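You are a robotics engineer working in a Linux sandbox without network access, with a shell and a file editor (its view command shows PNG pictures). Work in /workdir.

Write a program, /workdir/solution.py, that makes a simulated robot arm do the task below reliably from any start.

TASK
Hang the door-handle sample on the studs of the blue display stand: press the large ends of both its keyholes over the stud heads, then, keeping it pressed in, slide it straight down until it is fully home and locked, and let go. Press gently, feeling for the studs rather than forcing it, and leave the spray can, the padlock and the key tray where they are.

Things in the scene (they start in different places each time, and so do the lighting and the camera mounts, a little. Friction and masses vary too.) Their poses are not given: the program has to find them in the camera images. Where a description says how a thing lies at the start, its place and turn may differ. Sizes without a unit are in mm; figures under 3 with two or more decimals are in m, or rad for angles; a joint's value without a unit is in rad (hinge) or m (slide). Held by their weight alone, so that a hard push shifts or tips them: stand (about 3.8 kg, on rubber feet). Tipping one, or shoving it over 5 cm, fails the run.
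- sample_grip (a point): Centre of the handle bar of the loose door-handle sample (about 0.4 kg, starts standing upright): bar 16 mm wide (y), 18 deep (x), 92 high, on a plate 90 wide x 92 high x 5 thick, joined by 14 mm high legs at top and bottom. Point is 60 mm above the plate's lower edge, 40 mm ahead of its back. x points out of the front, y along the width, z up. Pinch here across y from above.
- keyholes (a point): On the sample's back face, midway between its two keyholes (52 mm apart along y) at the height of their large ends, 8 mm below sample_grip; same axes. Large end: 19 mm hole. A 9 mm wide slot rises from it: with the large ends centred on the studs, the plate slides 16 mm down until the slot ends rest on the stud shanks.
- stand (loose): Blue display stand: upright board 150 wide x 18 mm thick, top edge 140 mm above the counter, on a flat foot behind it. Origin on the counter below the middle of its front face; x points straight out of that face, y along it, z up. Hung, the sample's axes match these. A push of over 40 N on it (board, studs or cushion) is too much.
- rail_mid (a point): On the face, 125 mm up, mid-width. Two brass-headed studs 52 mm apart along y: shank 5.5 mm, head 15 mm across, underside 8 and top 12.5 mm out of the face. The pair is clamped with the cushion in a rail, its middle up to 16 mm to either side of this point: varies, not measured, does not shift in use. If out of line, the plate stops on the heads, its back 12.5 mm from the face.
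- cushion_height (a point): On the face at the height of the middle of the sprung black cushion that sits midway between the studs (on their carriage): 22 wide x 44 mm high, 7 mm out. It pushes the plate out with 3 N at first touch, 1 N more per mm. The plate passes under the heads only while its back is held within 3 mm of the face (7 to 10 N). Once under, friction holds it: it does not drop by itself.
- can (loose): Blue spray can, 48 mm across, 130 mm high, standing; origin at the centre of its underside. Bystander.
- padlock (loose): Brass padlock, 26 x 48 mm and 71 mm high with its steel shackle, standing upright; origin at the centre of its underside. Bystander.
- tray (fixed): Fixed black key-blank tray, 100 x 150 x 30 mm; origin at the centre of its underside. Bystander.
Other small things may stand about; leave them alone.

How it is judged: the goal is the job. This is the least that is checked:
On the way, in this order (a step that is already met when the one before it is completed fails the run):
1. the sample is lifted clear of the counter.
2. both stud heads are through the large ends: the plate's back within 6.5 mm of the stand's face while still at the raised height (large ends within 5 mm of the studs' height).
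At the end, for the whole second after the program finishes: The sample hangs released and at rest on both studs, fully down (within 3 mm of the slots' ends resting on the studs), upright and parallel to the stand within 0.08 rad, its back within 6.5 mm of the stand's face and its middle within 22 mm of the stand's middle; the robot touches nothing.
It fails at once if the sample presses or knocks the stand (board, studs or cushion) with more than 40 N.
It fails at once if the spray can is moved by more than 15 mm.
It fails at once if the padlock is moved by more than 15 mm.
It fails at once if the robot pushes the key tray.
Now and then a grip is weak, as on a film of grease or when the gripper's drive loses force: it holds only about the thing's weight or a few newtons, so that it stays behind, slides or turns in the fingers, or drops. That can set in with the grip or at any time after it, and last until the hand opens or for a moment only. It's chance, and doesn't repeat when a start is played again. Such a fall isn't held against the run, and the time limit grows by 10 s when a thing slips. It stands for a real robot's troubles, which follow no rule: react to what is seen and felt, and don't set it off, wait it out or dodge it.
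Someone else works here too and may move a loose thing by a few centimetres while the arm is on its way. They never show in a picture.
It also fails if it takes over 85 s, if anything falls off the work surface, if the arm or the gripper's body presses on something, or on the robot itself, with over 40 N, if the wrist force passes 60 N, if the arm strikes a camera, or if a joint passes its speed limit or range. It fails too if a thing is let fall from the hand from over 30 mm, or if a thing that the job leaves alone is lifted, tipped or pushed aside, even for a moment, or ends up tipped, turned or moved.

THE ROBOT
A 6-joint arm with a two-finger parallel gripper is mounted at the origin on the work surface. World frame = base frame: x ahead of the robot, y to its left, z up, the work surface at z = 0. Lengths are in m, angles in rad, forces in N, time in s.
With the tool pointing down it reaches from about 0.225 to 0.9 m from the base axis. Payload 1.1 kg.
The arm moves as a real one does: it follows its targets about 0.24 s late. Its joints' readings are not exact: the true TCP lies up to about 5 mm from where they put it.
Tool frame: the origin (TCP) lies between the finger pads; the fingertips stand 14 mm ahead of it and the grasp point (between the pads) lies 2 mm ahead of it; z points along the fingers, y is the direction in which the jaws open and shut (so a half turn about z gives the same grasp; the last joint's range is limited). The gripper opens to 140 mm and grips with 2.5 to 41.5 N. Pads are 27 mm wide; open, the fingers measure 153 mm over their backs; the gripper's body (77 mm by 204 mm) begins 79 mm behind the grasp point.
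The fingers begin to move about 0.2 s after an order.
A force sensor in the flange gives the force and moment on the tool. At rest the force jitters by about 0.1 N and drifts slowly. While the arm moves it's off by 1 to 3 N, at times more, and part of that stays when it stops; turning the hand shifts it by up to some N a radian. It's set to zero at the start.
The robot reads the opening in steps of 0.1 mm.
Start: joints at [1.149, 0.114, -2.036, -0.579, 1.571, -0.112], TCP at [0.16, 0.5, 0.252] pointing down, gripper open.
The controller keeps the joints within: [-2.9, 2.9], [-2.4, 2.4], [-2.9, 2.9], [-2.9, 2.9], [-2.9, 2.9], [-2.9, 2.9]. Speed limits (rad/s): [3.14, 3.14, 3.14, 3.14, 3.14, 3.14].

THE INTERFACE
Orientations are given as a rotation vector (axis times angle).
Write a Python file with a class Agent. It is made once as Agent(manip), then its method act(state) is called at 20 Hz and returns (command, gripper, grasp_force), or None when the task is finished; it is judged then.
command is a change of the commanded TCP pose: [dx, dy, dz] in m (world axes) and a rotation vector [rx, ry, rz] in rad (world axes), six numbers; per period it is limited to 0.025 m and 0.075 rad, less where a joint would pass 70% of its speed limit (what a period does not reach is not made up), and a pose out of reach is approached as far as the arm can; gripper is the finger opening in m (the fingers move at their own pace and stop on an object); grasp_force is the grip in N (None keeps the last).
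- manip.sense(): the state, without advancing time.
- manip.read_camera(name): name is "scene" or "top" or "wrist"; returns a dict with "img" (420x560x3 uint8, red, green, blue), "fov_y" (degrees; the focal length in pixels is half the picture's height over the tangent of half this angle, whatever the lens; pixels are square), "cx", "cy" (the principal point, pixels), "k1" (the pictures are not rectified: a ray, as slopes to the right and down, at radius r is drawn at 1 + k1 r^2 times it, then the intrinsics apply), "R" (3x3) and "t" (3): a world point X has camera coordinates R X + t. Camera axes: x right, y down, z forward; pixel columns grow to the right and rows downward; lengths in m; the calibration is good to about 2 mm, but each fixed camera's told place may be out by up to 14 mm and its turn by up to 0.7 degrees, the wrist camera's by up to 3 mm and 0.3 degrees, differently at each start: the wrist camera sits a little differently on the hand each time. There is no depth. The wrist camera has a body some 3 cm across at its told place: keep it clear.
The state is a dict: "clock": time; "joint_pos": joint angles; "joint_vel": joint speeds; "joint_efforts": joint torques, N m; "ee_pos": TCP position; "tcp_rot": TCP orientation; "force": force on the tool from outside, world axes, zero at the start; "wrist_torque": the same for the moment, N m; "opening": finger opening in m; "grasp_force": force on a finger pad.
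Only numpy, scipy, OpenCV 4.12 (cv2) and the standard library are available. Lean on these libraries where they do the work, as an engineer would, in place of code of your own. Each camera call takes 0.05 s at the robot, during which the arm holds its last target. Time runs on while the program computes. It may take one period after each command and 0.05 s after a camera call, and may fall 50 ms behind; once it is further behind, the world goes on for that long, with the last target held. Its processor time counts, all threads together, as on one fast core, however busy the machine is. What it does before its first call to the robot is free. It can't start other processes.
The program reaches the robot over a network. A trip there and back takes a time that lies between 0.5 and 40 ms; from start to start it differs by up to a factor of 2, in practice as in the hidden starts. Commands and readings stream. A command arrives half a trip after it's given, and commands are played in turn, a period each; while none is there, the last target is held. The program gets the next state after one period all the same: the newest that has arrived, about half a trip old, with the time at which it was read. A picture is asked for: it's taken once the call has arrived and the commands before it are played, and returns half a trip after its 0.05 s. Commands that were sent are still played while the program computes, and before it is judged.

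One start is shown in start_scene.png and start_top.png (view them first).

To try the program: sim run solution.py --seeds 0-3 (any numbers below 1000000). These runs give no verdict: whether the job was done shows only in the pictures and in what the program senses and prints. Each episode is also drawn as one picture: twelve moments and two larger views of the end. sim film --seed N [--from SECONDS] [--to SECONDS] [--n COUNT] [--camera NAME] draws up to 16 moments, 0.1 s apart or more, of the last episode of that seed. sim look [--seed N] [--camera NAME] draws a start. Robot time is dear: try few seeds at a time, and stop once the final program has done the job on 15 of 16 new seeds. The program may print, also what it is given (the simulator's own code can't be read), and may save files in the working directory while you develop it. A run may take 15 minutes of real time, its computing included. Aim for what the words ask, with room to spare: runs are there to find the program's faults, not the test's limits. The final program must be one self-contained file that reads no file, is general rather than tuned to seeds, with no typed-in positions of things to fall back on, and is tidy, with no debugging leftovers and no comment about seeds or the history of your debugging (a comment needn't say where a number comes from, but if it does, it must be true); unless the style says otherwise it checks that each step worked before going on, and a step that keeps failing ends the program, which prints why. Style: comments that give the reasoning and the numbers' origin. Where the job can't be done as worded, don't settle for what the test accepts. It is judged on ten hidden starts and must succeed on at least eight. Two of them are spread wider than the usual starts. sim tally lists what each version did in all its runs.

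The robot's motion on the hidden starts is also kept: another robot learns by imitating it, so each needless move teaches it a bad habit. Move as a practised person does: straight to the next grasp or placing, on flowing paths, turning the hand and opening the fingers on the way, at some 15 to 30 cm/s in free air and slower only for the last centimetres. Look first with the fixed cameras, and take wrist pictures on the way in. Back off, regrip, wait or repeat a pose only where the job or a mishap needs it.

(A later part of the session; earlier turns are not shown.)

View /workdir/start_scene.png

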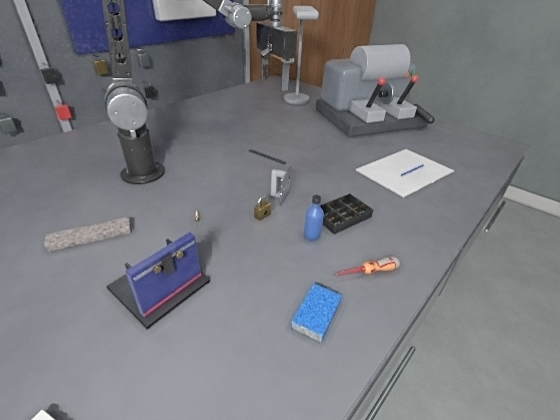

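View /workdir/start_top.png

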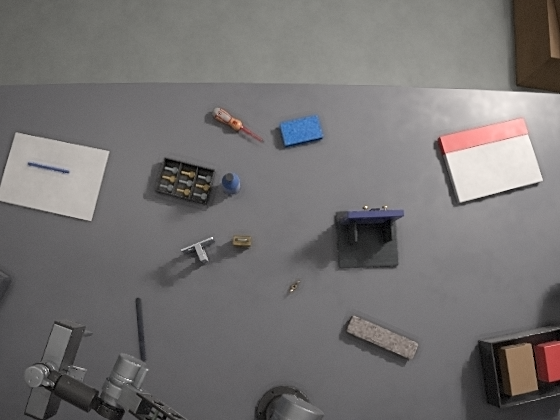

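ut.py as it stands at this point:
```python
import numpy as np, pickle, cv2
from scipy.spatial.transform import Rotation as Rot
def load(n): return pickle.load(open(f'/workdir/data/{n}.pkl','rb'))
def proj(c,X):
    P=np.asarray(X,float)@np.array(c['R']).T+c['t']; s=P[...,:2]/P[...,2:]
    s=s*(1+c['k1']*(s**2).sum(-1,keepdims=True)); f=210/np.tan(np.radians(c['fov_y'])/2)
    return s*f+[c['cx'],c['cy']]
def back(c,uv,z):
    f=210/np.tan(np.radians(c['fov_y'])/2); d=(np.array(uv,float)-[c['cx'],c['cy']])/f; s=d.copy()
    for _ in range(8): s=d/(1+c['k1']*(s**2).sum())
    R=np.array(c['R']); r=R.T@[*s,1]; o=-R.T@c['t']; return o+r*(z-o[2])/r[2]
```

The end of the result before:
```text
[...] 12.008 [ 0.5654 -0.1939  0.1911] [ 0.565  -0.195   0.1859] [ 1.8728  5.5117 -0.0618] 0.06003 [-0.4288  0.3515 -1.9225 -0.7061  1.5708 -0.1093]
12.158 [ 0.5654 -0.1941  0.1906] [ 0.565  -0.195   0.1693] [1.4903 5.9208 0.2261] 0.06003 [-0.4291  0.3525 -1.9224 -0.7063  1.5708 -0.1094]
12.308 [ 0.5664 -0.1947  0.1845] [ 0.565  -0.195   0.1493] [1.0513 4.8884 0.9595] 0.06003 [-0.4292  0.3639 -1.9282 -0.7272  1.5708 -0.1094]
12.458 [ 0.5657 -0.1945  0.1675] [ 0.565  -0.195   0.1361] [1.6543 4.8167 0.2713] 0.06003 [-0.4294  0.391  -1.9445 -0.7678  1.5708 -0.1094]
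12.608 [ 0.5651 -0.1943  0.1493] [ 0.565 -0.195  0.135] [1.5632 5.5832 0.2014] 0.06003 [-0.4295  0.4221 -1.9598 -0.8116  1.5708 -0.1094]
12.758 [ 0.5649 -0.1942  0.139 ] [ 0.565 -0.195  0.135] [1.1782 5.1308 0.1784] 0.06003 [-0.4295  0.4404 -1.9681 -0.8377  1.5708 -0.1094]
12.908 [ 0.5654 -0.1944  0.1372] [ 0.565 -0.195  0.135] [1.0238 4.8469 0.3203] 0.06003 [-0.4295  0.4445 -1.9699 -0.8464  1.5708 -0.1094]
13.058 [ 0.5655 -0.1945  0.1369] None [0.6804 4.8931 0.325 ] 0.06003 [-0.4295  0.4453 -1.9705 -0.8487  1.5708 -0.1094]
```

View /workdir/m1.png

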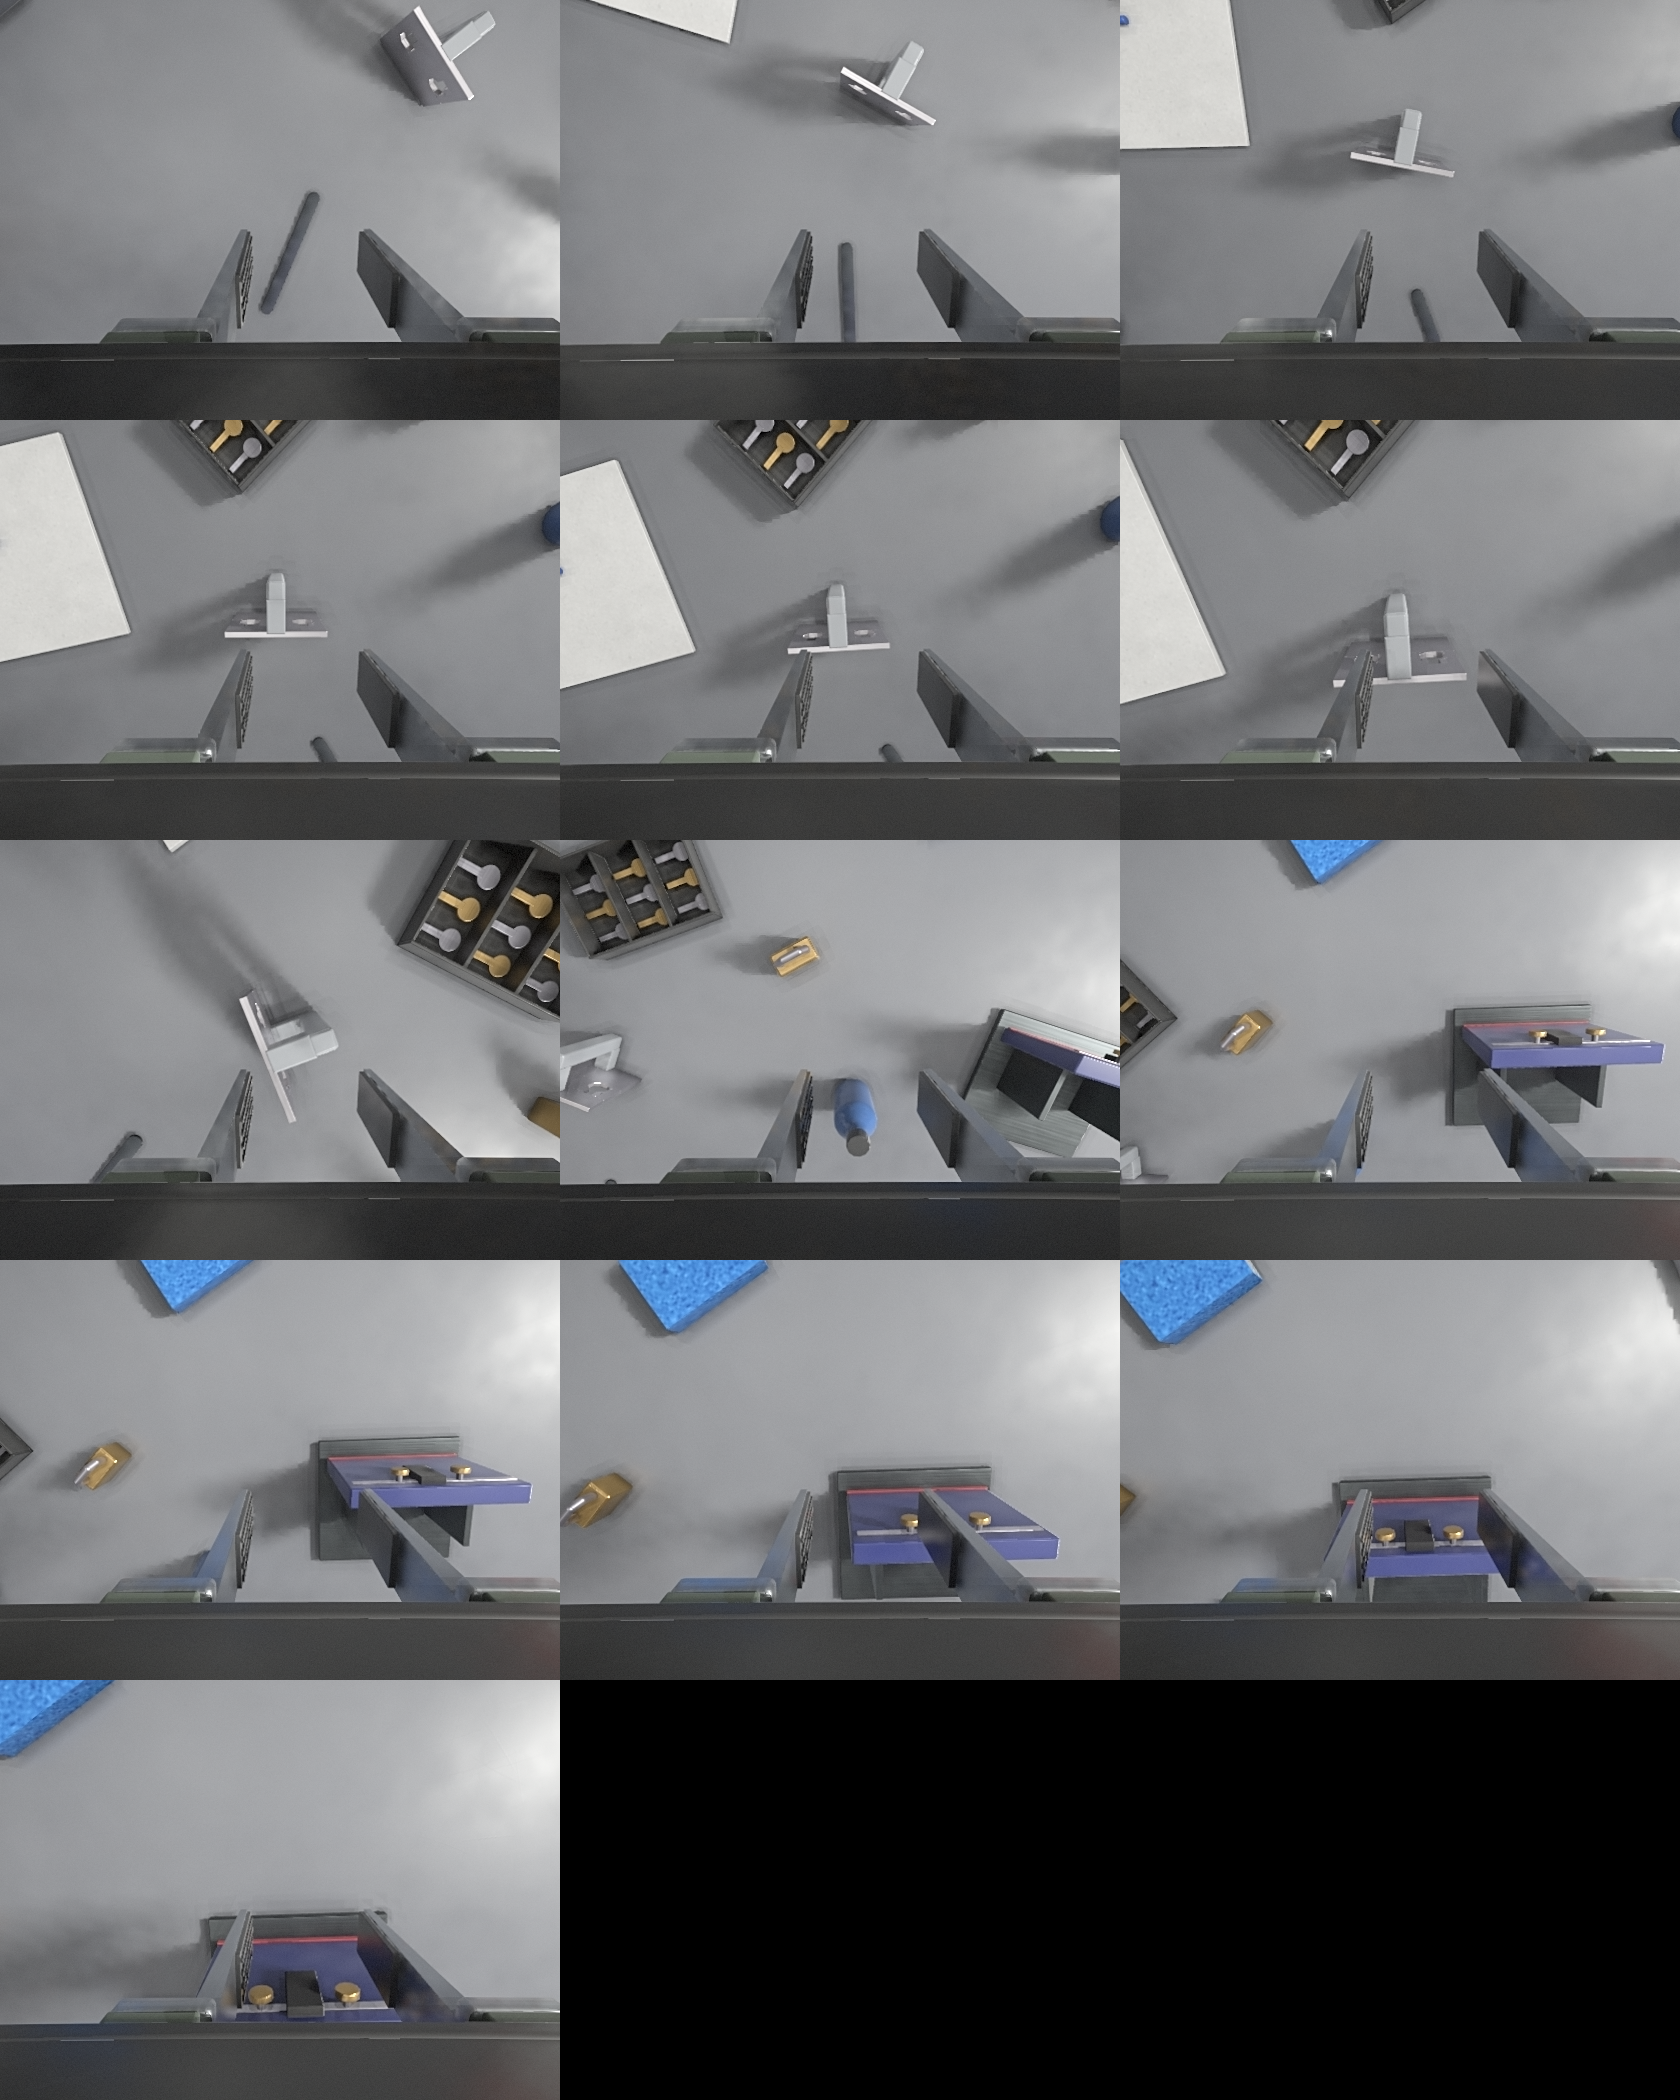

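```bash
cd /workdir; python3 -c "
from ut import *
L,P=load('ex1')
def z(i,x,y,w=175,h=140,k=4): return cv2.resize(P[i]['img'][y:y+h,x:x+w,::-1],None,fx=k,fy=k,interpolation=cv2.INTER_CUBIC)
cv2.imwrite('m1.png',np.vstack([np.hstack([z(0,350,0),z(5,190,150)]),np.hstack([z(6,200,145),z(7,0,160)]),np.hstack([z(12,220,220),z(11,215,210)])]))
"
```

View /workdir/m1.png

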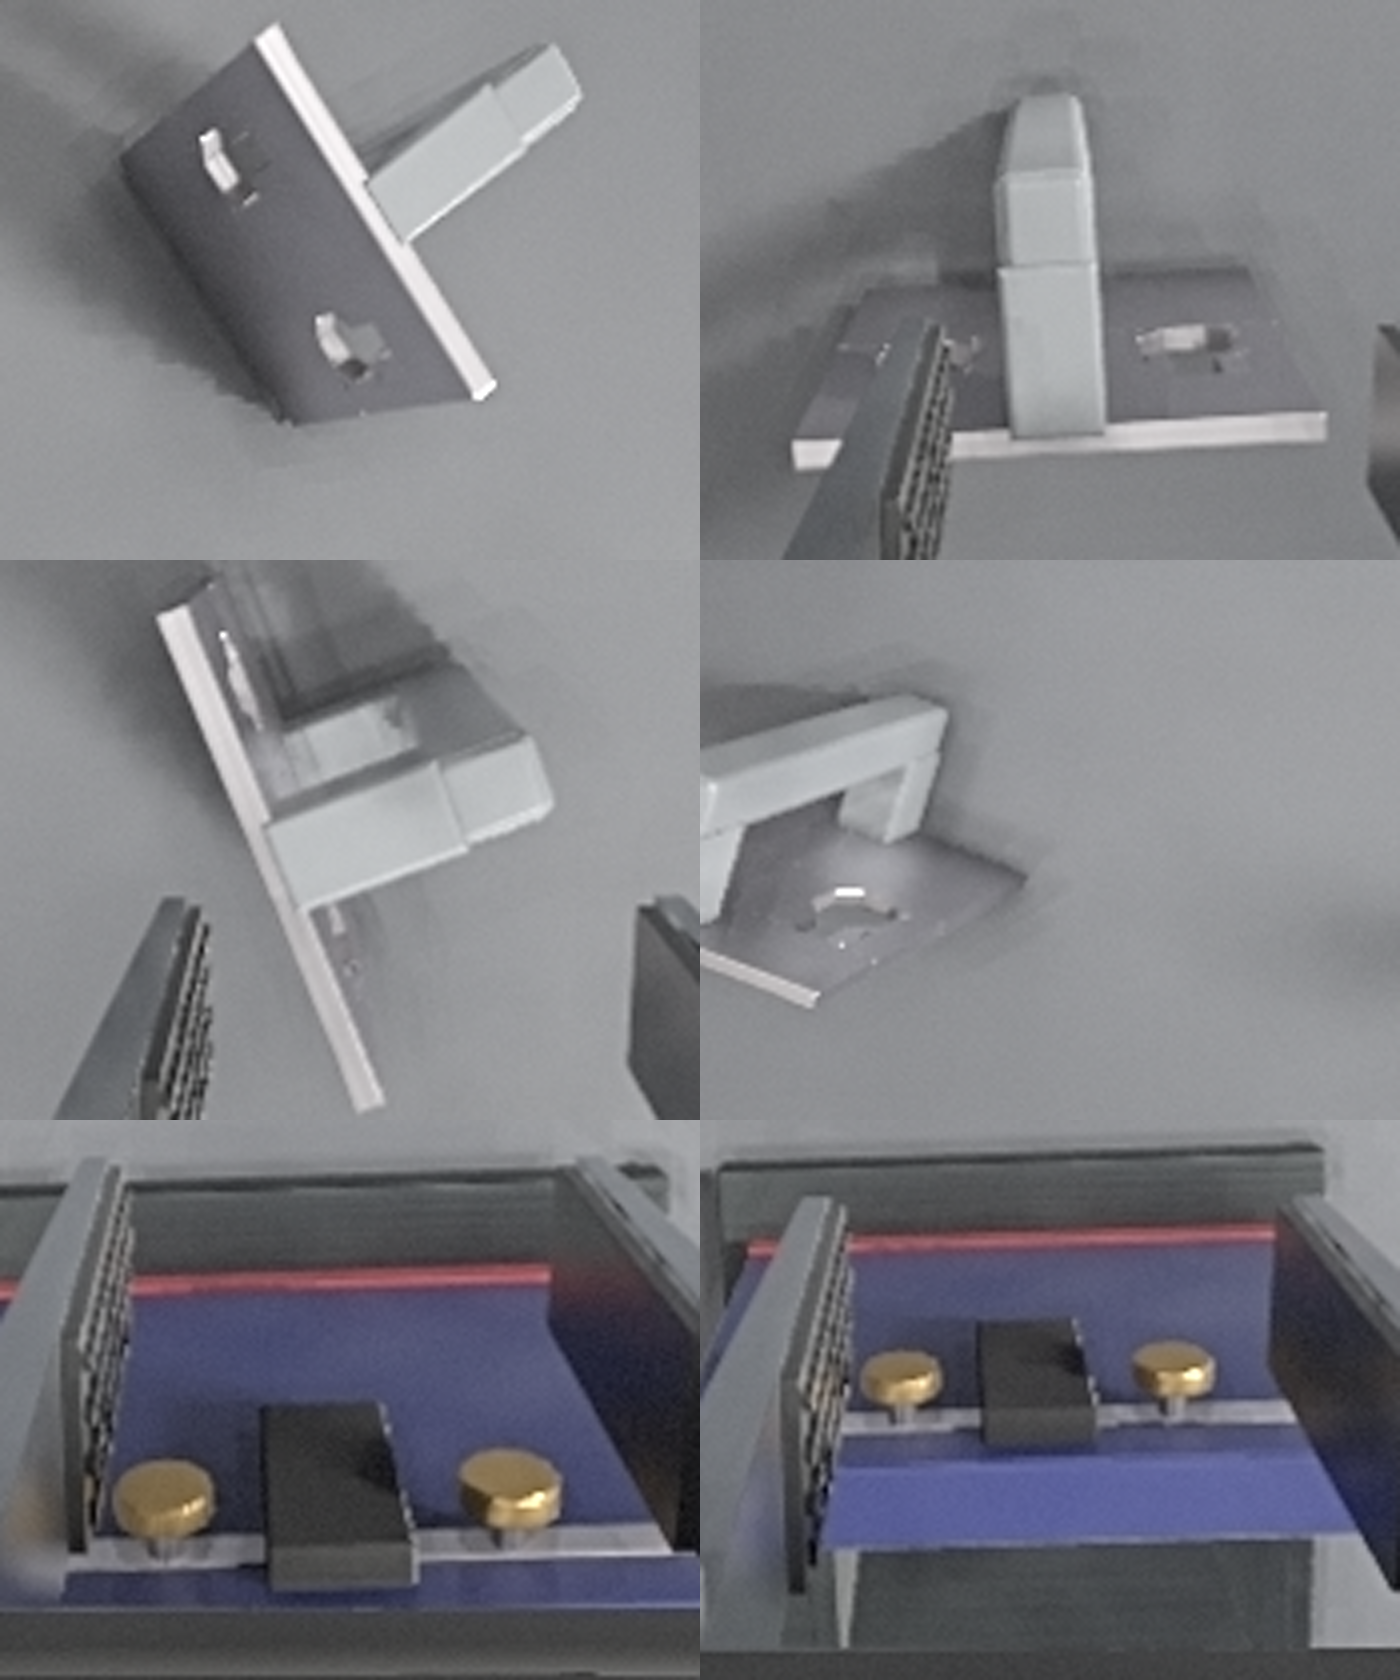

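```bash
cd /workdir; python3 -c "
from ut import *
np.set_printoptions(precision=4,suppress=True)
L,P=load('ex1')
# plate top back corners, picture 5
a=back(P[5],(190+(796-700)/4-.4,150+468/4-.4),.092); b=back(P[5],(190+(1326-700)/4-.4,150+440/4-.4),.092)
m=(a+b)/2; d=a-b; psi=np.arctan2(-d[0],d[1]); print(a,b,np.linalg.norm(d),psi,m+.04*np.array([np.cos(psi),np.sin(psi),0]))
a=back(P[6],(200+158/4-.4,145+(617-560)/4-.4),.092); b=back(P[6],(200+360/4-.4,145+(1110-560)/4-.4),.092)
m=(a+b)/2; d=a-b; psi=np.arctan2(-d[0],d[1]); print(a,b,np.linalg.norm(d),psi,m+.04*np.array([np.cos(psi),np.sin(psi),0]))
for i,x0,y0,u in((12,220,220,[(166,1497-1120),(510,1487-1120)]),(11,215,210,[(902-700,1378-1120),(1174-700,1369-1120)])):
  a,b=[back(P[i],(x0+p[0]/4-.4,y0+p[1]/4-.4),.125) for p in u]; d=a-b; print((a+b)/2,np.linalg.norm(d),np.arctan2(-d[0],d[1]))
"
```

```text
[0.4945 0.4284 0.092 ] [0.4595 0.3488 0.092 ] 0.08693887301372466 -0.41341717829740404 [0.5136 0.3725 0.092 ]
[0.4937 0.4322 0.092 ] [0.4594 0.3523 0.092 ] 0.08688209123318413 -0.4053048507878218 [0.5133 0.3765 0.092 ]
[ 0.5319 -0.1836  0.125 ] 0.05022013795565989 -0.28733999029825913
[ 0.5309 -0.1835  0.125 ] 0.050815082244695116 -0.2837529644299494
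```

```bash
cd /workdir; cat > ex2.py <<'E'
import numpy as np, pickle
from scipy.spatial.transform import Rotation as Rot
def down(h): return Rot.from_euler('z',h)*Rot.from_euler('x',np.pi)
class Agent:
    def __init__(s,m): s.m=m; s.g=None; s.log=[]; s.pics=[]; s.op=.14
    def act(s,st):
        s.st=st; s.log.append(st)
        if s.g is None: s.p=st['ee_pos'].copy(); s.r=Rot.from_rotvec(st['tcp_rot']); s.g=s.run()
        c=next(s.g,None)
        if c is None: pickle.dump((s.log,s.pics),open('/workdir/data/ex2.pkl','wb')); return None
        s.log[-1]=dict(st,cmd=s.p.copy())
        return c,s.op,41.5
    def pic(s,n='wrist'):
        c=s.m.read_camera(n); c['st']=s.m.sense(); c['st0']=s.st; s.pics.append(c)
    def go(s,p,r,T,pics=(),wait=10,guard=None):
        p0,r0=s.p.copy(),s.r; n=int(T*20); w=(r*r0.inv()).as_rotvec(); f0=s.st['force']
        for i in range(1,n+1):
            u=i/n
            if not guard: u=u*u*(3-2*u)
            elif np.linalg.norm(s.st['force']-f0)>guard: break
            q=p0+(np.array(p)-p0)*u; rr=Rot.from_rotvec(w*u)*r0
            c=np.r_[q-s.p,(rr*s.r.inv()).as_rotvec()]; s.p,s.r=q,rr
            yield c
            if i in pics: s.pic()
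        for i in range(wait): yield np.zeros(6)
        if wait: s.pic()
    def run(s):
        s.pic(); s.op=.05
        h=-.41+.27
        yield from s.go([.511,.374,.15],down(h),2.2,wait=0)
        yield from s.go([.511,.374,.053],down(h),.8)
        s.op=0
        yield from s.go([.511,.374,.053],down(h),.6)
        yield from s.go([.511,.374,.21],down(h),1)
        y=-.285; ex=np.array([np.cos(y),np.sin(y),0]); ey=np.array([-np.sin(y),np.cos(y),0]); o=np.array([.5184,-.1801,.119+.008])+.04*ex
        yield from s.go(o+.03*ex+.06*ey+[0,0,.08],down(y),2,pics=(30,35,40))
        yield from s.go(o+.025*ex,down(y),1,pics=(10,))
        yield from s.go(o-.004*ex,down(y),3,guard=12)
        s.pic('scene')
        yield from s.go(s.p-[0,0,.02],down(y),2,guard=15)
        s.op=.05
        yield from s.go(s.p,down(y),.3)
        yield from s.go(s.p+[0,0,.1],down(y),.8)
        s.pic('scene')
E
sim run ex2.py --seeds 4; python3 -c "
from ut import *
L,P=load('ex2')
I=[p['img'][...,::-1] for p in P]; I+= [I[0]*0]*(-len(I)%4)
cv2.imwrite('m1.png',np.vstack([np.hstack(I[k:k+4]) for k in range(0,len(I),4)]))
np.set_printoptions(precision=2,suppress=True,linewidth=200)
for l in L[65:-20:2]: print(round(l['clock'],2),l['ee_pos']*1e3,(l['cmd']-l['ee_pos'])*1e3,l['force'],l['wrist_torque'],round(l['opening']*1e3,1),round(l['grasp_force'],1))
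"
```

View /workdir/m1.png

```text
seed 4: ran (20.41 s)
  peaks (forces smoothed over 0.04 s; joint_speed as a share of its limit): {'wrist_N': 14.42, 'joint_speed': 0.22}
seed 4 drawn, picture: /workdir/pics/film_28_4.png
1 run
3.31 [511.08 374.7   56.47] [-0.08 -0.7  -3.47] [1.05 4.62 0.73] [ 0.13 -0.03 -0.04] 50.0 0.0
3.41 [511.51 374.88  55.65] [-0.51 -0.88 -2.65] [1.47 4.8  0.81] [ 0.13 -0.05 -0.04] 50.0 0.0
3.51 [511.63 374.92  55.31] [-0.63 -0.92 -2.31] [1.36 4.83 0.82] [ 0.12 -0.04 -0.03] 50.0 0.0
3.67 [511.5  374.8   54.71] [-0.5  -0.8  -1.71] [1.47 4.94 0.48] [ 0.13 -0.05 -0.05] 50.0 0.0
3.77 [511.42 374.74  54.45] [-0.42 -0.74 -1.45] [1.1  4.93 0.84] [ 0.13 -0.03 -0.04] 50.0 0.0
3.88 [511.38 374.71  54.29] [-0.38 -0.71 -1.29] [1.01 5.22 0.6 ] [ 0.14 -0.05 -0.05] 46.4 0.0
3.98 [511.34 374.69  54.2 ] [-0.34 -0.69 -1.2 ] [1.17 4.87 0.6 ] [ 0.13 -0.03 -0.05] 28.1 0.0
4.08 [511.33 374.55  54.1 ] [-0.33 -0.55 -1.1 ] [1.4  5.03 0.55] [ 0.09 -0.16 -0.04] 17.4 41.1
4.17 [511.33 374.56  54.1 ] [-0.33 -0.56 -1.1 ] [1.21 5.19 0.93] [ 0.07 -0.14 -0.04] 17.4 41.1
4.28 [511.32 374.55  54.09] [-0.32 -0.55 -1.09] [1.43 5.2  1.02] [ 0.07 -0.14 -0.04] 17.4 41.1
4.38 [511.33 374.55  54.09] [-0.33 -0.55 -1.09] [1.35 5.22 1.16] [ 0.08 -0.13 -0.05] 17.4 41.1
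4.47 [511.33 374.55  54.1 ] [-0.33 -0.55 -1.1 ] [1.3  5.08 1.11] [ 0.08 -0.14 -0.05] 17.4 41.1
4.58 [511.33 374.55  54.1 ] [-0.33 -0.55 -1.1 ] [1.22 4.96 1.22] [ 0.07 -0.14 -0.04] 17.4 41.1
4.67 [511.33 374.56  54.1 ] [-0.33 -0.56 -1.1 ] [1.17 5.12 1.02] [ 0.08 -0.14 -0.05] 17.4 41.1
4.84 [511.32 374.55  54.09] [-0.32 -0.55  3.3 ] [1.11 5.19 0.89] [ 0.08 -0.13 -0.05] 17.4 41.1
4.94 [511.32 374.55  54.1 ] [-0.32 -0.55 15.23] [1.67 5.17 1.27] [ 0.11 -0.18 -0.05] 17.4 41.1
5.04 [510.21 373.89  54.19] [ 0.79  0.11 32.72] [ 1.12  5.07 -5.3 ] [ 0.11 -0.14 -0.05] 17.4 41.2
5.14 [508.84 373.06  59.12] [ 2.16  0.94 49.14] [ 0.95  5.58 -6.21] [ 0.13 -0.16 -0.05] 17.4 41.2
5.24 [509.   373.16  72.14] [ 2.    0.84 59.36] [ 1.25  4.77 -6.52] [ 0.09 -0.13 -0.04] 17.4 41.2
5.34 [509.87 373.69  90.43] [ 1.13  0.31 64.3 ] [ 0.17  4.28 -5.69] [ 0.11 -0.16 -0.04] 17.4 41.2
5.44 [510.19 373.88 111.2 ] [ 0.81  0.12 64.89] [ 0.06  4.81 -5.65] [ 0.12 -0.15 -0.04] 17.4 41.2
5.54 [510.46 374.05 133.54] [ 0.54 -0.05 60.14] [ 0.68  4.48 -6.21] [ 0.1  -0.13 -0.04] 17.4 41.2
5.64 [510.69 374.18 155.78] [ 0.31 -0.18 49.82] [ 1.21  5.51 -4.47] [ 0.11 -0.13 -0.04] 17.4 41.2
5.74 [510.83 374.26 176.01] [ 0.17 -0.26 33.99] [ 1.83  3.93 -3.89] [ 0.1  -0.14 -0.03] 17.4 41.2
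5.84 [510.88 374.3  192.34] [ 0.12 -0.3  17.66] [ 0.56  4.55 -4.06] [ 0.09 -0.14 -0.04] 17.4 41.2
5.94 [510.98 374.36 202.96] [ 0.02 -0.36  7.04] [ 0.51  4.44 -4.26] [ 0.1  -0.11 -0.04] 17.4 41.2
6.04 [510.96 374.36 207.45] [ 0.04 -0.36  2.55] [ 1.25  4.95 -5.04] [ 0.12 -0.15 -0.04] 17.4 41.2
6.14 [510.75 374.27 208.64] [ 0.25 -0.27  1.36] [ 1.1   4.51 -5.72] [ 0.1  -0.13 -0.04] 17.4 41.2
6.24 [510.81 374.32 209.29] [ 0.19 -0.32  0.71] [ 1.04  4.6  -5.18] [ 0.1  -0.14 -0.04] 17.4 41.2
6.4 [511.06 374.5  210.23] [ 0.6  -4.24 -0.25] [ 0.89  3.91 -4.49] [ 0.09 -0.13 -0.03] 17.4 41.2
6.5 [511.15 374.52 210.59] [  2.41 -14.97  -0.67] [ 0.59  4.59 -5.03] [ 0.1  -0.12 -0.04] 17.4 41.2
6.6 [511.93 373.18 211.37] [  4.63 -30.54  -1.55] [ 0.87  5.6  -4.26] [ 0.18 -0.13 -0.05] 17.4 41.2
6.7 [512.97 367.1  211.44] [  7.54 -46.78  -1.75] [ 0.99  5.33 -4.97] [ 0.21 -0.12 -0.04] 17.4 41.2
6.8 [514.95 355.19 211.13] [ 10.34 -61.84  -1.6 ] [ 0.13  6.7  -5.07] [ 0.21 -0.1  -0.06] 17.4 41.2
6.9 [518.16 337.61 210.98] [ 12.59 -75.11  -1.63] [ 1.4   6.36 -4.28] [ 0.19 -0.12 -0.05] 17.4 41.2
7.0 [522.41 315.04 210.96] [ 14.36 -86.48  -1.81] [ 1.05  5.51 -4.21] [ 0.18 -0.1  -0.06] 17.4 41.2
7.1 [527.46 288.13 210.94] [ 15.73 -95.83  -2.  ] [ 0.23  5.52 -4.87] [ 0.18 -0.11 -0.06] 17.4 41.2
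7.2 [533.14 257.47 210.87] [  16.74 -102.98   -2.14] [ 0.31  5.3  -4.8 ] [ 0.16 -0.12 -0.05] 17.4 41.2
7.3 [539.32 223.82 210.77] [  17.4  -107.92   -2.27] [ 2.06  5.2  -3.88] [ 0.15 -0.12 -0.04] 17.4 41.2
7.4 [545.83 187.95 210.62] [  17.73 -110.64   -2.34] [ 0.57  5.21 -4.53] [ 0.13 -0.12 -0.06] 17.4 41.2
7.5 [552.55 150.62 210.45] [  17.71 -111.12   -2.39] [ 0.11  5.07 -4.  ] [ 0.12 -0.11 -0.06] 17.4 41.2
7.6 [559.31 112.6  210.25] [  17.37 -109.36   -2.41] [ 1.38  5.81 -3.44] [ 0.12 -0.14 -0.04] 17.4 41.2
7.7 [565.62  74.61 210.14] [  17.08 -105.31   -2.49] [ 2.13  5.66 -4.14] [ 0.09 -0.12 -0.06] 17.4 41.2
7.8 [571.75  37.5  210.03] [ 16.4  -99.05  -2.56] [ 2.09  4.79 -5.11] [ 0.08 -0.13 -0.05] 17.4 41.2
7.97 [581.85 -20.37 209.88] [ 11.09 -68.15  -2.57] [ 1.56  4.43 -4.79] [-0.09 -0.15 -0.04] 17.4 41.2
8.07 [585.77 -45.79 209.54] [ 11.12 -65.06  -2.36] [ 0.9   4.24 -5.05] [ 0.07 -0.13 -0.05] 17.4 41.2
8.17 [589.22 -67.58 209.36] [ 10.66 -60.16  -2.28] [ 1.02  4.26 -4.65] [ 0.13 -0.13 -0.04] 17.4 41.2
8.33 [ 595.35 -102.55  209.2 ] [  6.44 -35.91  -2.18] [ 1.17  5.37 -4.71] [-0.03 -0.15 -0.05] 17.4 41.2
8.43 [ 597.64 -115.93  208.74] [  4.8  -26.27  -1.74] [ 0.55  5.49 -4.67] [ 0.1  -0.12 -0.05] 17.4 41.2
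8.59 [ 601.03 -132.42  208.35] [ 1.42 -9.78 -1.35] [ 0.91  4.15 -5.05] [ 0.02 -0.16 -0.05] 17.4 41.2
8.69 [ 602.   -137.73  208.12] [ 0.44 -4.47 -1.12] [ 1.73  4.93 -4.68] [ 0.04 -0.15 -0.04] 17.4 41.2
8.79 [ 602.39 -139.74  208.06] [ 0.06 -2.46 -1.06] [ 0.97  5.04 -4.57] [ 0.09 -0.13 -0.05] 17.4 41.2
8.89 [ 602.6  -140.49  208.14] [-0.16 -1.71 -1.14] [ 0.73  5.1  -4.34] [ 0.08 -0.13 -0.04] 17.4 41.2
8.99 [ 602.71 -140.83  208.17] [-0.26 -1.38 -1.17] [ 0.94  5.16 -4.53] [ 0.09 -0.13 -0.05] 17.4 41.2
9.16 [ 602.75 -141.17  208.14] [-0.91 -2.6  -3.38] [ 0.93  5.21 -4.35] [ 0.09 -0.13 -0.05] 17.4 41.2
9.26 [ 602.73 -141.34  208.06] [-2.54 -6.71 -9.38] [ 1.03  5.26 -4.  ] [ 0.11 -0.13 -0.05] 17.4 41.2
9.36 [ 602.7  -142.2   207.45] [ -4.93 -12.14 -17.73] [ 1.28  5.43 -3.8 ] [ 0.13 -0.11 -0.05] 17.4 41.2
9.46 [ 602.5  -144.94  204.73] [ -7.69 -17.04 -25.89] [ 1.53  5.07 -2.98] [ 0.12 -0.16 -0.04] 17.4 41.2
9.56 [ 600.44 -149.37  197.86] [ -8.83 -20.92 -30.86] [ 1.59  4.86 -3.44] [ 0.13 -0.15 -0.04] 17.4 41.2
9.72 [ 595.73 -160.34  181.36] [ -7.32 -18.26 -26.2 ] [ 1.16  5.11 -4.29] [ 0.07 -0.15 -0.05] 17.4 41.2
9.82 [ 592.89 -166.2   172.22] [ -7.44 -20.05 -27.94] [ 1.26  4.68 -4.38] [ 0.11 -0.11 -0.06] 17.4 41.2
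9.93 [ 591.27 -172.38  164.61] [ -8.23 -20.15 -29.29] [ 1.6   5.49 -3.58] [ 0.14 -0.14 -0.05] 17.4 41.2
10.03 [ 588.64 -179.3   154.83] [ -7.26 -17.5  -25.59] [ 0.48  4.75 -3.71] [ 0.09 -0.11 -0.06] 17.4 41.2
10.12 [ 585.67 -185.96  144.68] [ -4.89 -12.42 -17.68] [ 0.94  5.18 -4.04] [ 0.07 -0.11 -0.04] 17.4 41.2
10.22 [ 583.31 -191.48  136.52] [-2.53 -6.89 -9.52] [ 1.45  5.58 -4.48] [ 0.06 -0.12 -0.06] 17.4 41.2
10.32 [ 581.87 -195.05  131.46] [-1.09 -3.33 -4.46] [ 1.06  4.74 -5.09] [ 0.07 -0.11 -0.05] 17.4 41.2
10.43 [ 581.44 -196.69  129.52] [-0.66 -1.68 -2.52] [ 0.93  5.   -4.55] [ 0.06 -0.11 -0.05] 17.4 41.2
10.53 [ 581.48 -197.27  129.06] [-0.7  -1.1  -2.06] [ 0.94  5.11 -4.03] [ 0.1  -0.11 -0.05] 17.4 41.2
10.62 [ 581.44 -197.46  128.83] [-0.66 -0.92 -1.83] [ 1.06  5.21 -3.92] [ 0.1  -0.12 -0.06] 17.4 41.2
10.78 [ 581.28 -197.55  128.46] [-1.43 -0.56 -1.46] [ 0.88  5.14 -4.3 ] [ 0.09 -0.12 -0.06] 17.4 41.2
10.88 [ 581.16 -197.59  128.3 ] [-2.24 -0.24 -1.3 ] [ 0.73  5.26 -3.94] [ 0.11 -0.12 -0.05] 17.4 41.2
10.98 [ 580.69 -197.51  127.9 ] [-2.7  -0.05 -0.9 ] [ 1.47  5.42 -4.1 ] [ 0.1  -0.14 -0.05] 17.4 41.2
11.08 [ 579.76 -197.24  127.19] [-2.7  -0.04 -0.19] [ 1.34  5.32 -3.97] [ 0.1  -0.14 -0.05] 17.4 41.2
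11.18 [ 578.86 -197.    127.19] [-2.72 -0.01 -0.19] [ 1.5   4.89 -4.26] [ 0.1  -0.14 -0.04] 17.4 41.2
11.28 [ 578.1  -196.81  127.61] [-2.89  0.07 -0.61] [ 1.09  5.02 -4.2 ] [ 0.1  -0.14 -0.05] 17.4 41.2
11.38 [ 577.24 -196.57  127.88] [-2.96  0.1  -0.88] [ 0.88  5.56 -4.07] [ 0.11 -0.13 -0.06] 17.4 41.2
11.48 [ 576.33 -196.32  128.  ] [-2.97  0.11 -1.  ] [ 1.69  5.44 -4.73] [ 0.1  -0.14 -0.04] 17.4 41.2
11.58 [ 575.41 -196.04  128.04] [-2.98  0.11 -1.04] [ 1.34  4.99 -4.71] [ 0.1  -0.14 -0.04] 17.4 41.2
11.68 [ 574.73 -195.87  128.26] [-3.23  0.21 -1.26] [ 3.06  4.56 -4.94] [-0.   -0.44  0.01] 17.3 41.2
11.78 [ 574.35 -195.76  128.76] [-3.78  0.38 -1.76] [ 3.04  4.93 -4.1 ] [ 0.07 -0.37 -0.04] 17.1 41.4
11.88 [ 573.25 -195.35  128.65] [-3.6   0.24 -1.65] [ 1.69  4.29 -3.94] [-0.07 -0.26 -0.01] 16.8 41.5
11.98 [ 572.33 -195.03  128.64] [-3.61  0.18 -1.64] [ 3.47  4.7  -3.65] [-0.01 -0.46  0.04] 16.4 41.5
12.08 [ 570.29 -194.67  127.74] [-2.5   0.1  -0.74] [ 1.86  4.05 -4.76] [-0.04 -0.13 -0.02] 16.2 41.5
12.18 [ 569.12 -194.36  127.46] [-2.25  0.06 -0.46] [ 1.83  4.52 -4.48] [ 0.   -0.14 -0.01] 16.2 41.5
12.28 [ 568.53 -194.19  127.76] [-2.59  0.16 -0.76] [ 1.65  4.53 -4.56] [-0.02 -0.15 -0.02] 16.2 41.5
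12.38 [ 567.78 -193.94  127.94] [-2.78  0.19 -0.94] [ 1.77  4.37 -3.81] [-0.   -0.13 -0.03] 16.2 41.5
12.48 [ 566.93 -193.65  128.  ] [-2.85  0.17 -1.  ] [ 1.51  4.75 -4.78] [-0.01 -0.14 -0.02] 16.2 41.5
12.58 [ 566.05 -193.36  128.03] [-2.9   0.15 -1.03] [ 1.72  4.49 -4.77] [ 0.01 -0.13 -0.02] 16.2 41.5
12.68 [ 565.52 -193.14  128.29] [-3.29  0.2  -1.29] [ 4.07  3.91 -5.84] [-0.12 -0.62 -0.01] 16.2 41.5
12.78 [ 565.07 -193.    128.59] [-3.77  0.33 -1.59] [ 5.22  3.32 -6.27] [-0.22 -0.93  0.  ] 16.2 41.5
12.88 [ 564.17 -192.72  128.61] [-3.8   0.32 -1.61] [ 5.95  3.46 -6.71] [-0.24 -1.1   0.01] 16.2 41.5
12.98 [ 563.29 -192.3   128.64] [-3.84  0.18 -1.64] [ 6.39  4.61 -5.25] [ 0.1  -1.19 -0.04] 16.2 41.5
13.08 [ 562.65 -191.79  128.86] [-4.13 -0.06 -1.86] [ 7.87  3.7  -7.69] [-0.17 -1.64 -0.05] 16.1 41.4
13.18 [ 562.   -191.35  129.  ] [-4.42 -0.23 -2.  ] [ 8.84  4.9  -6.6 ] [ 0.15 -1.65 -0.07] 15.9 41.5
13.28 [ 561.32 -191.02  129.12] [-4.66 -0.29 -2.12] [ 9.24  4.36 -6.43] [-0.01 -1.81 -0.14] 15.9 41.4
13.38 [ 560.6  -190.72  129.23] [-4.87 -0.32 -2.23] [ 9.51  4.5  -7.51] [-0.09 -1.94 -0.04] 15.9 41.5
13.48 [ 559.84 -190.47  129.28] [-5.03 -0.29 -2.28] [10.4   4.04 -8.35] [-0.13 -2.11 -0.03] 15.9 41.5
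13.58 [ 559.38 -189.97  129.51] [-5.5  -0.52 -2.51] [12.4   5.09 -7.94] [ 0.1  -2.44 -0.1 ] 15.8 41.5
13.68 [ 558.75 -189.77  129.68] [-4.87 -0.73 -2.68] [12.23  4.06 -9.15] [-0.19 -2.48 -0.02] 15.8 41.5
13.78 [ 557.77 -189.67  129.66] [-3.89 -0.82 -2.66] [11.95  3.34 -9.02] [-0.25 -2.41 -0.02] 15.8 41.5
13.88 [ 557.17 -189.6   129.66] [-3.3  -0.89 -2.66] [12.09  3.28 -8.94] [-0.27 -2.4  -0.02] 15.8 41.5
13.98 [ 556.96 -189.58  129.67] [-3.08 -0.92 -2.67] [12.22  3.09 -8.93] [-0.28 -2.42 -0.02] 15.8 41.5
14.08 [ 556.89 -189.57  129.68] [-3.01 -0.93 -2.68] [12.53  3.12 -9.09] [-0.28 -2.44 -0.02] 15.8 41.5
14.31 [ 556.85 -189.56  129.68] [-2.97 -0.93 -3.68] [12.34  3.35 -9.07] [-0.28 -2.44 -0.02] 15.8 41.5
14.41 [ 556.85 -189.57  129.68] [-2.97 -0.92 -4.68] [12.54  3.33 -9.1 ] [-0.27 -2.41 -0.02] 15.8 41.5
14.51 [ 556.87 -189.58  129.69] [-3.   -0.92 -5.69] [12.04  3.09 -8.65] [-0.24 -2.33 -0.04] 15.8 41.5
14.61 [ 556.97 -189.65  129.61] [-3.09 -0.84 -6.61] [11.23  3.69 -6.65] [-0.15 -2.1  -0.07] 15.8 41.5
14.71 [ 557.45 -189.83  129.48] [-3.57 -0.66 -7.48] [10.47  4.64 -4.27] [ 0.02 -1.93 -0.09] 15.8 41.5
14.81 [ 557.95 -190.08  129.32] [-4.08 -0.41 -8.32] [ 9.78  4.11 -1.42] [ 0.02 -1.7  -0.08] 15.8 41.5
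14.91 [ 558.28 -190.44  128.93] [-4.4  -0.06 -8.93] [ 9.2   3.47 -1.26] [-0.11 -1.56 -0.06] 15.8 41.5
15.01 [ 558.38 -190.75  128.18] [-4.51  0.26 -9.18] [ 8.82  2.89 -0.53] [-0.21 -1.49 -0.03] 15.8 41.5
15.11 [ 558.33 -190.96  127.22] [-4.46  0.46 -9.22] [ 8.66  2.5  -0.66] [-0.26 -1.45 -0.01] 15.8 41.5
15.21 [ 558.31 -191.09  126.23] [-4.43  0.59 -9.23] [ 9.    2.56 -0.38] [-0.3  -1.44 -0.01] 15.8 41.5
15.31 [ 558.3  -191.16  125.24] [-4.43  0.67 -9.24] [ 9.01  2.59 -0.78] [-0.3  -1.41 -0.01] 15.8 41.5
15.41 [ 558.29 -191.21  124.24] [-4.42  0.72 -9.24] [8.39 2.56 0.08] [-0.31 -1.4  -0.01] 15.8 41.5
15.51 [ 558.29 -191.23  123.24] [-4.42  0.74 -9.24] [ 8.55  2.46 -0.44] [-0.3  -1.39 -0.02] 15.8 41.5
15.61 [ 558.29 -191.25  122.23] [-4.42  0.76 -9.23] [8.55 2.62 0.02] [-0.33 -1.39 -0.01] 15.8 41.5
15.71 [ 558.29 -191.27  121.22] [-4.42  0.78 -9.22] [8.36 2.21 0.11] [-0.32 -1.38 -0.01] 15.8 41.5
15.81 [ 558.29 -191.27  120.21] [-4.42  0.78 -9.21] [8.14 2.53 0.38] [-0.32 -1.37 -0.01] 15.8 41.5
15.91 [ 558.3  -191.28  119.21] [-4.42  0.78 -9.21] [ 8.47  2.49 -0.01] [-0.32 -1.36 -0.01] 15.8 41.5
16.01 [ 558.3  -191.28  118.2 ] [-4.43  0.79 -9.2 ] [ 8.42  2.32 -0.11] [-0.3  -1.35 -0.01] 15.8 41.5
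16.11 [ 558.3  -191.29  117.2 ] [-4.43  0.79 -9.2 ] [ 8.43  2.53 -0.34] [-0.3  -1.35 -0.  ] 15.8 41.5
16.21 [ 558.3  -191.29  116.18] [-4.43  0.8  -9.18] [ 7.54  2.52 -0.3 ] [-0.3  -1.33 -0.01] 15.8 41.5
16.31 [ 558.3  -191.29  115.17] [-4.43  0.79 -8.17] [ 8.01  2.04 -0.52] [-0.32 -1.33 -0.01] 15.8 41.5
16.41 [ 558.29 -191.28  114.2 ] [-4.42  0.79 -7.2 ] [ 8.03  2.36 -0.12] [-0.32 -1.31 -0.  ] 15.8 41.5
16.51 [ 558.27 -191.27  113.57] [-4.39  0.78 -6.57] [8.26 2.49 0.03] [-0.3  -1.33 -0.  ] 15.8 41.5
16.61 [ 558.29 -191.28  113.34] [-4.41  0.78 -6.34] [ 8.56  2.54 -0.03] [-0.31 -1.33 -0.01] 15.8 41.5
16.71 [ 558.3  -191.28  113.27] [-4.43  0.79 -6.27] [8.6  2.7  0.16] [-0.3  -1.33 -0.01] 15.8 41.5
16.88 [ 558.31 -191.28  113.23] [-4.43  0.79 -6.23] [ 8.64  2.41 -0.03] [-0.3  -1.33 -0.01] 15.8 41.5
16.98 [ 558.31 -191.29  113.23] [-4.43  0.8  -6.23] [ 8.57  2.49 -0.05] [-0.3  -1.32 -0.01] 15.8 41.5
17.07 [ 557.32 -191.05  112.46] [-3.44  0.55 -5.46] [1.88 4.53 0.96] [ 0.09 -0.07 -0.05] 19.3 0.0
17.18 [ 554.91 -190.    110.09] [-1.03 -0.49 -3.09] [0.71 4.69 0.28] [ 0.12 -0.02 -0.05] 37.7 0.0
17.27 [ 554.45 -189.83  109.12] [-0.58 -0.66 -2.12] [1.3  4.24 0.43] [ 0.12 -0.04 -0.05] 48.4 0.0
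17.38 [ 554.27 -189.76  108.58] [-0.39 -0.73 -1.58] [1.35 5.1  0.53] [ 0.13 -0.04 -0.04] 49.9 0.0
17.48 [ 554.16 -189.73  108.28] [-0.29 -0.76 -1.28] [1.73 4.81 0.31] [ 0.14 -0.05 -0.05] 50.0 0.0
17.57 [ 554.1  -189.71  108.11] [-0.22 -0.79 -1.11] [1.92 5.14 0.56] [ 0.14 -0.05 -0.05] 50.0 0.0
17.73 [ 554.05 -189.7   108.01] [-0.18 -0.8   3.29] [1.92 5.03 0.62] [ 0.12 -0.06 -0.05] 50.0 0.0
17.83 [ 553.94 -189.76  107.94] [-0.06 -0.73 14.69] [1.7  4.96 0.77] [ 0.15 -0.06 -0.05] 50.0 0.0
17.93 [ 552.95 -189.37  108.31] [ 0.92 -1.12 30.33] [ 1.59  5.31 -0.31] [ 0.14 -0.06 -0.04] 50.0 0.0
```

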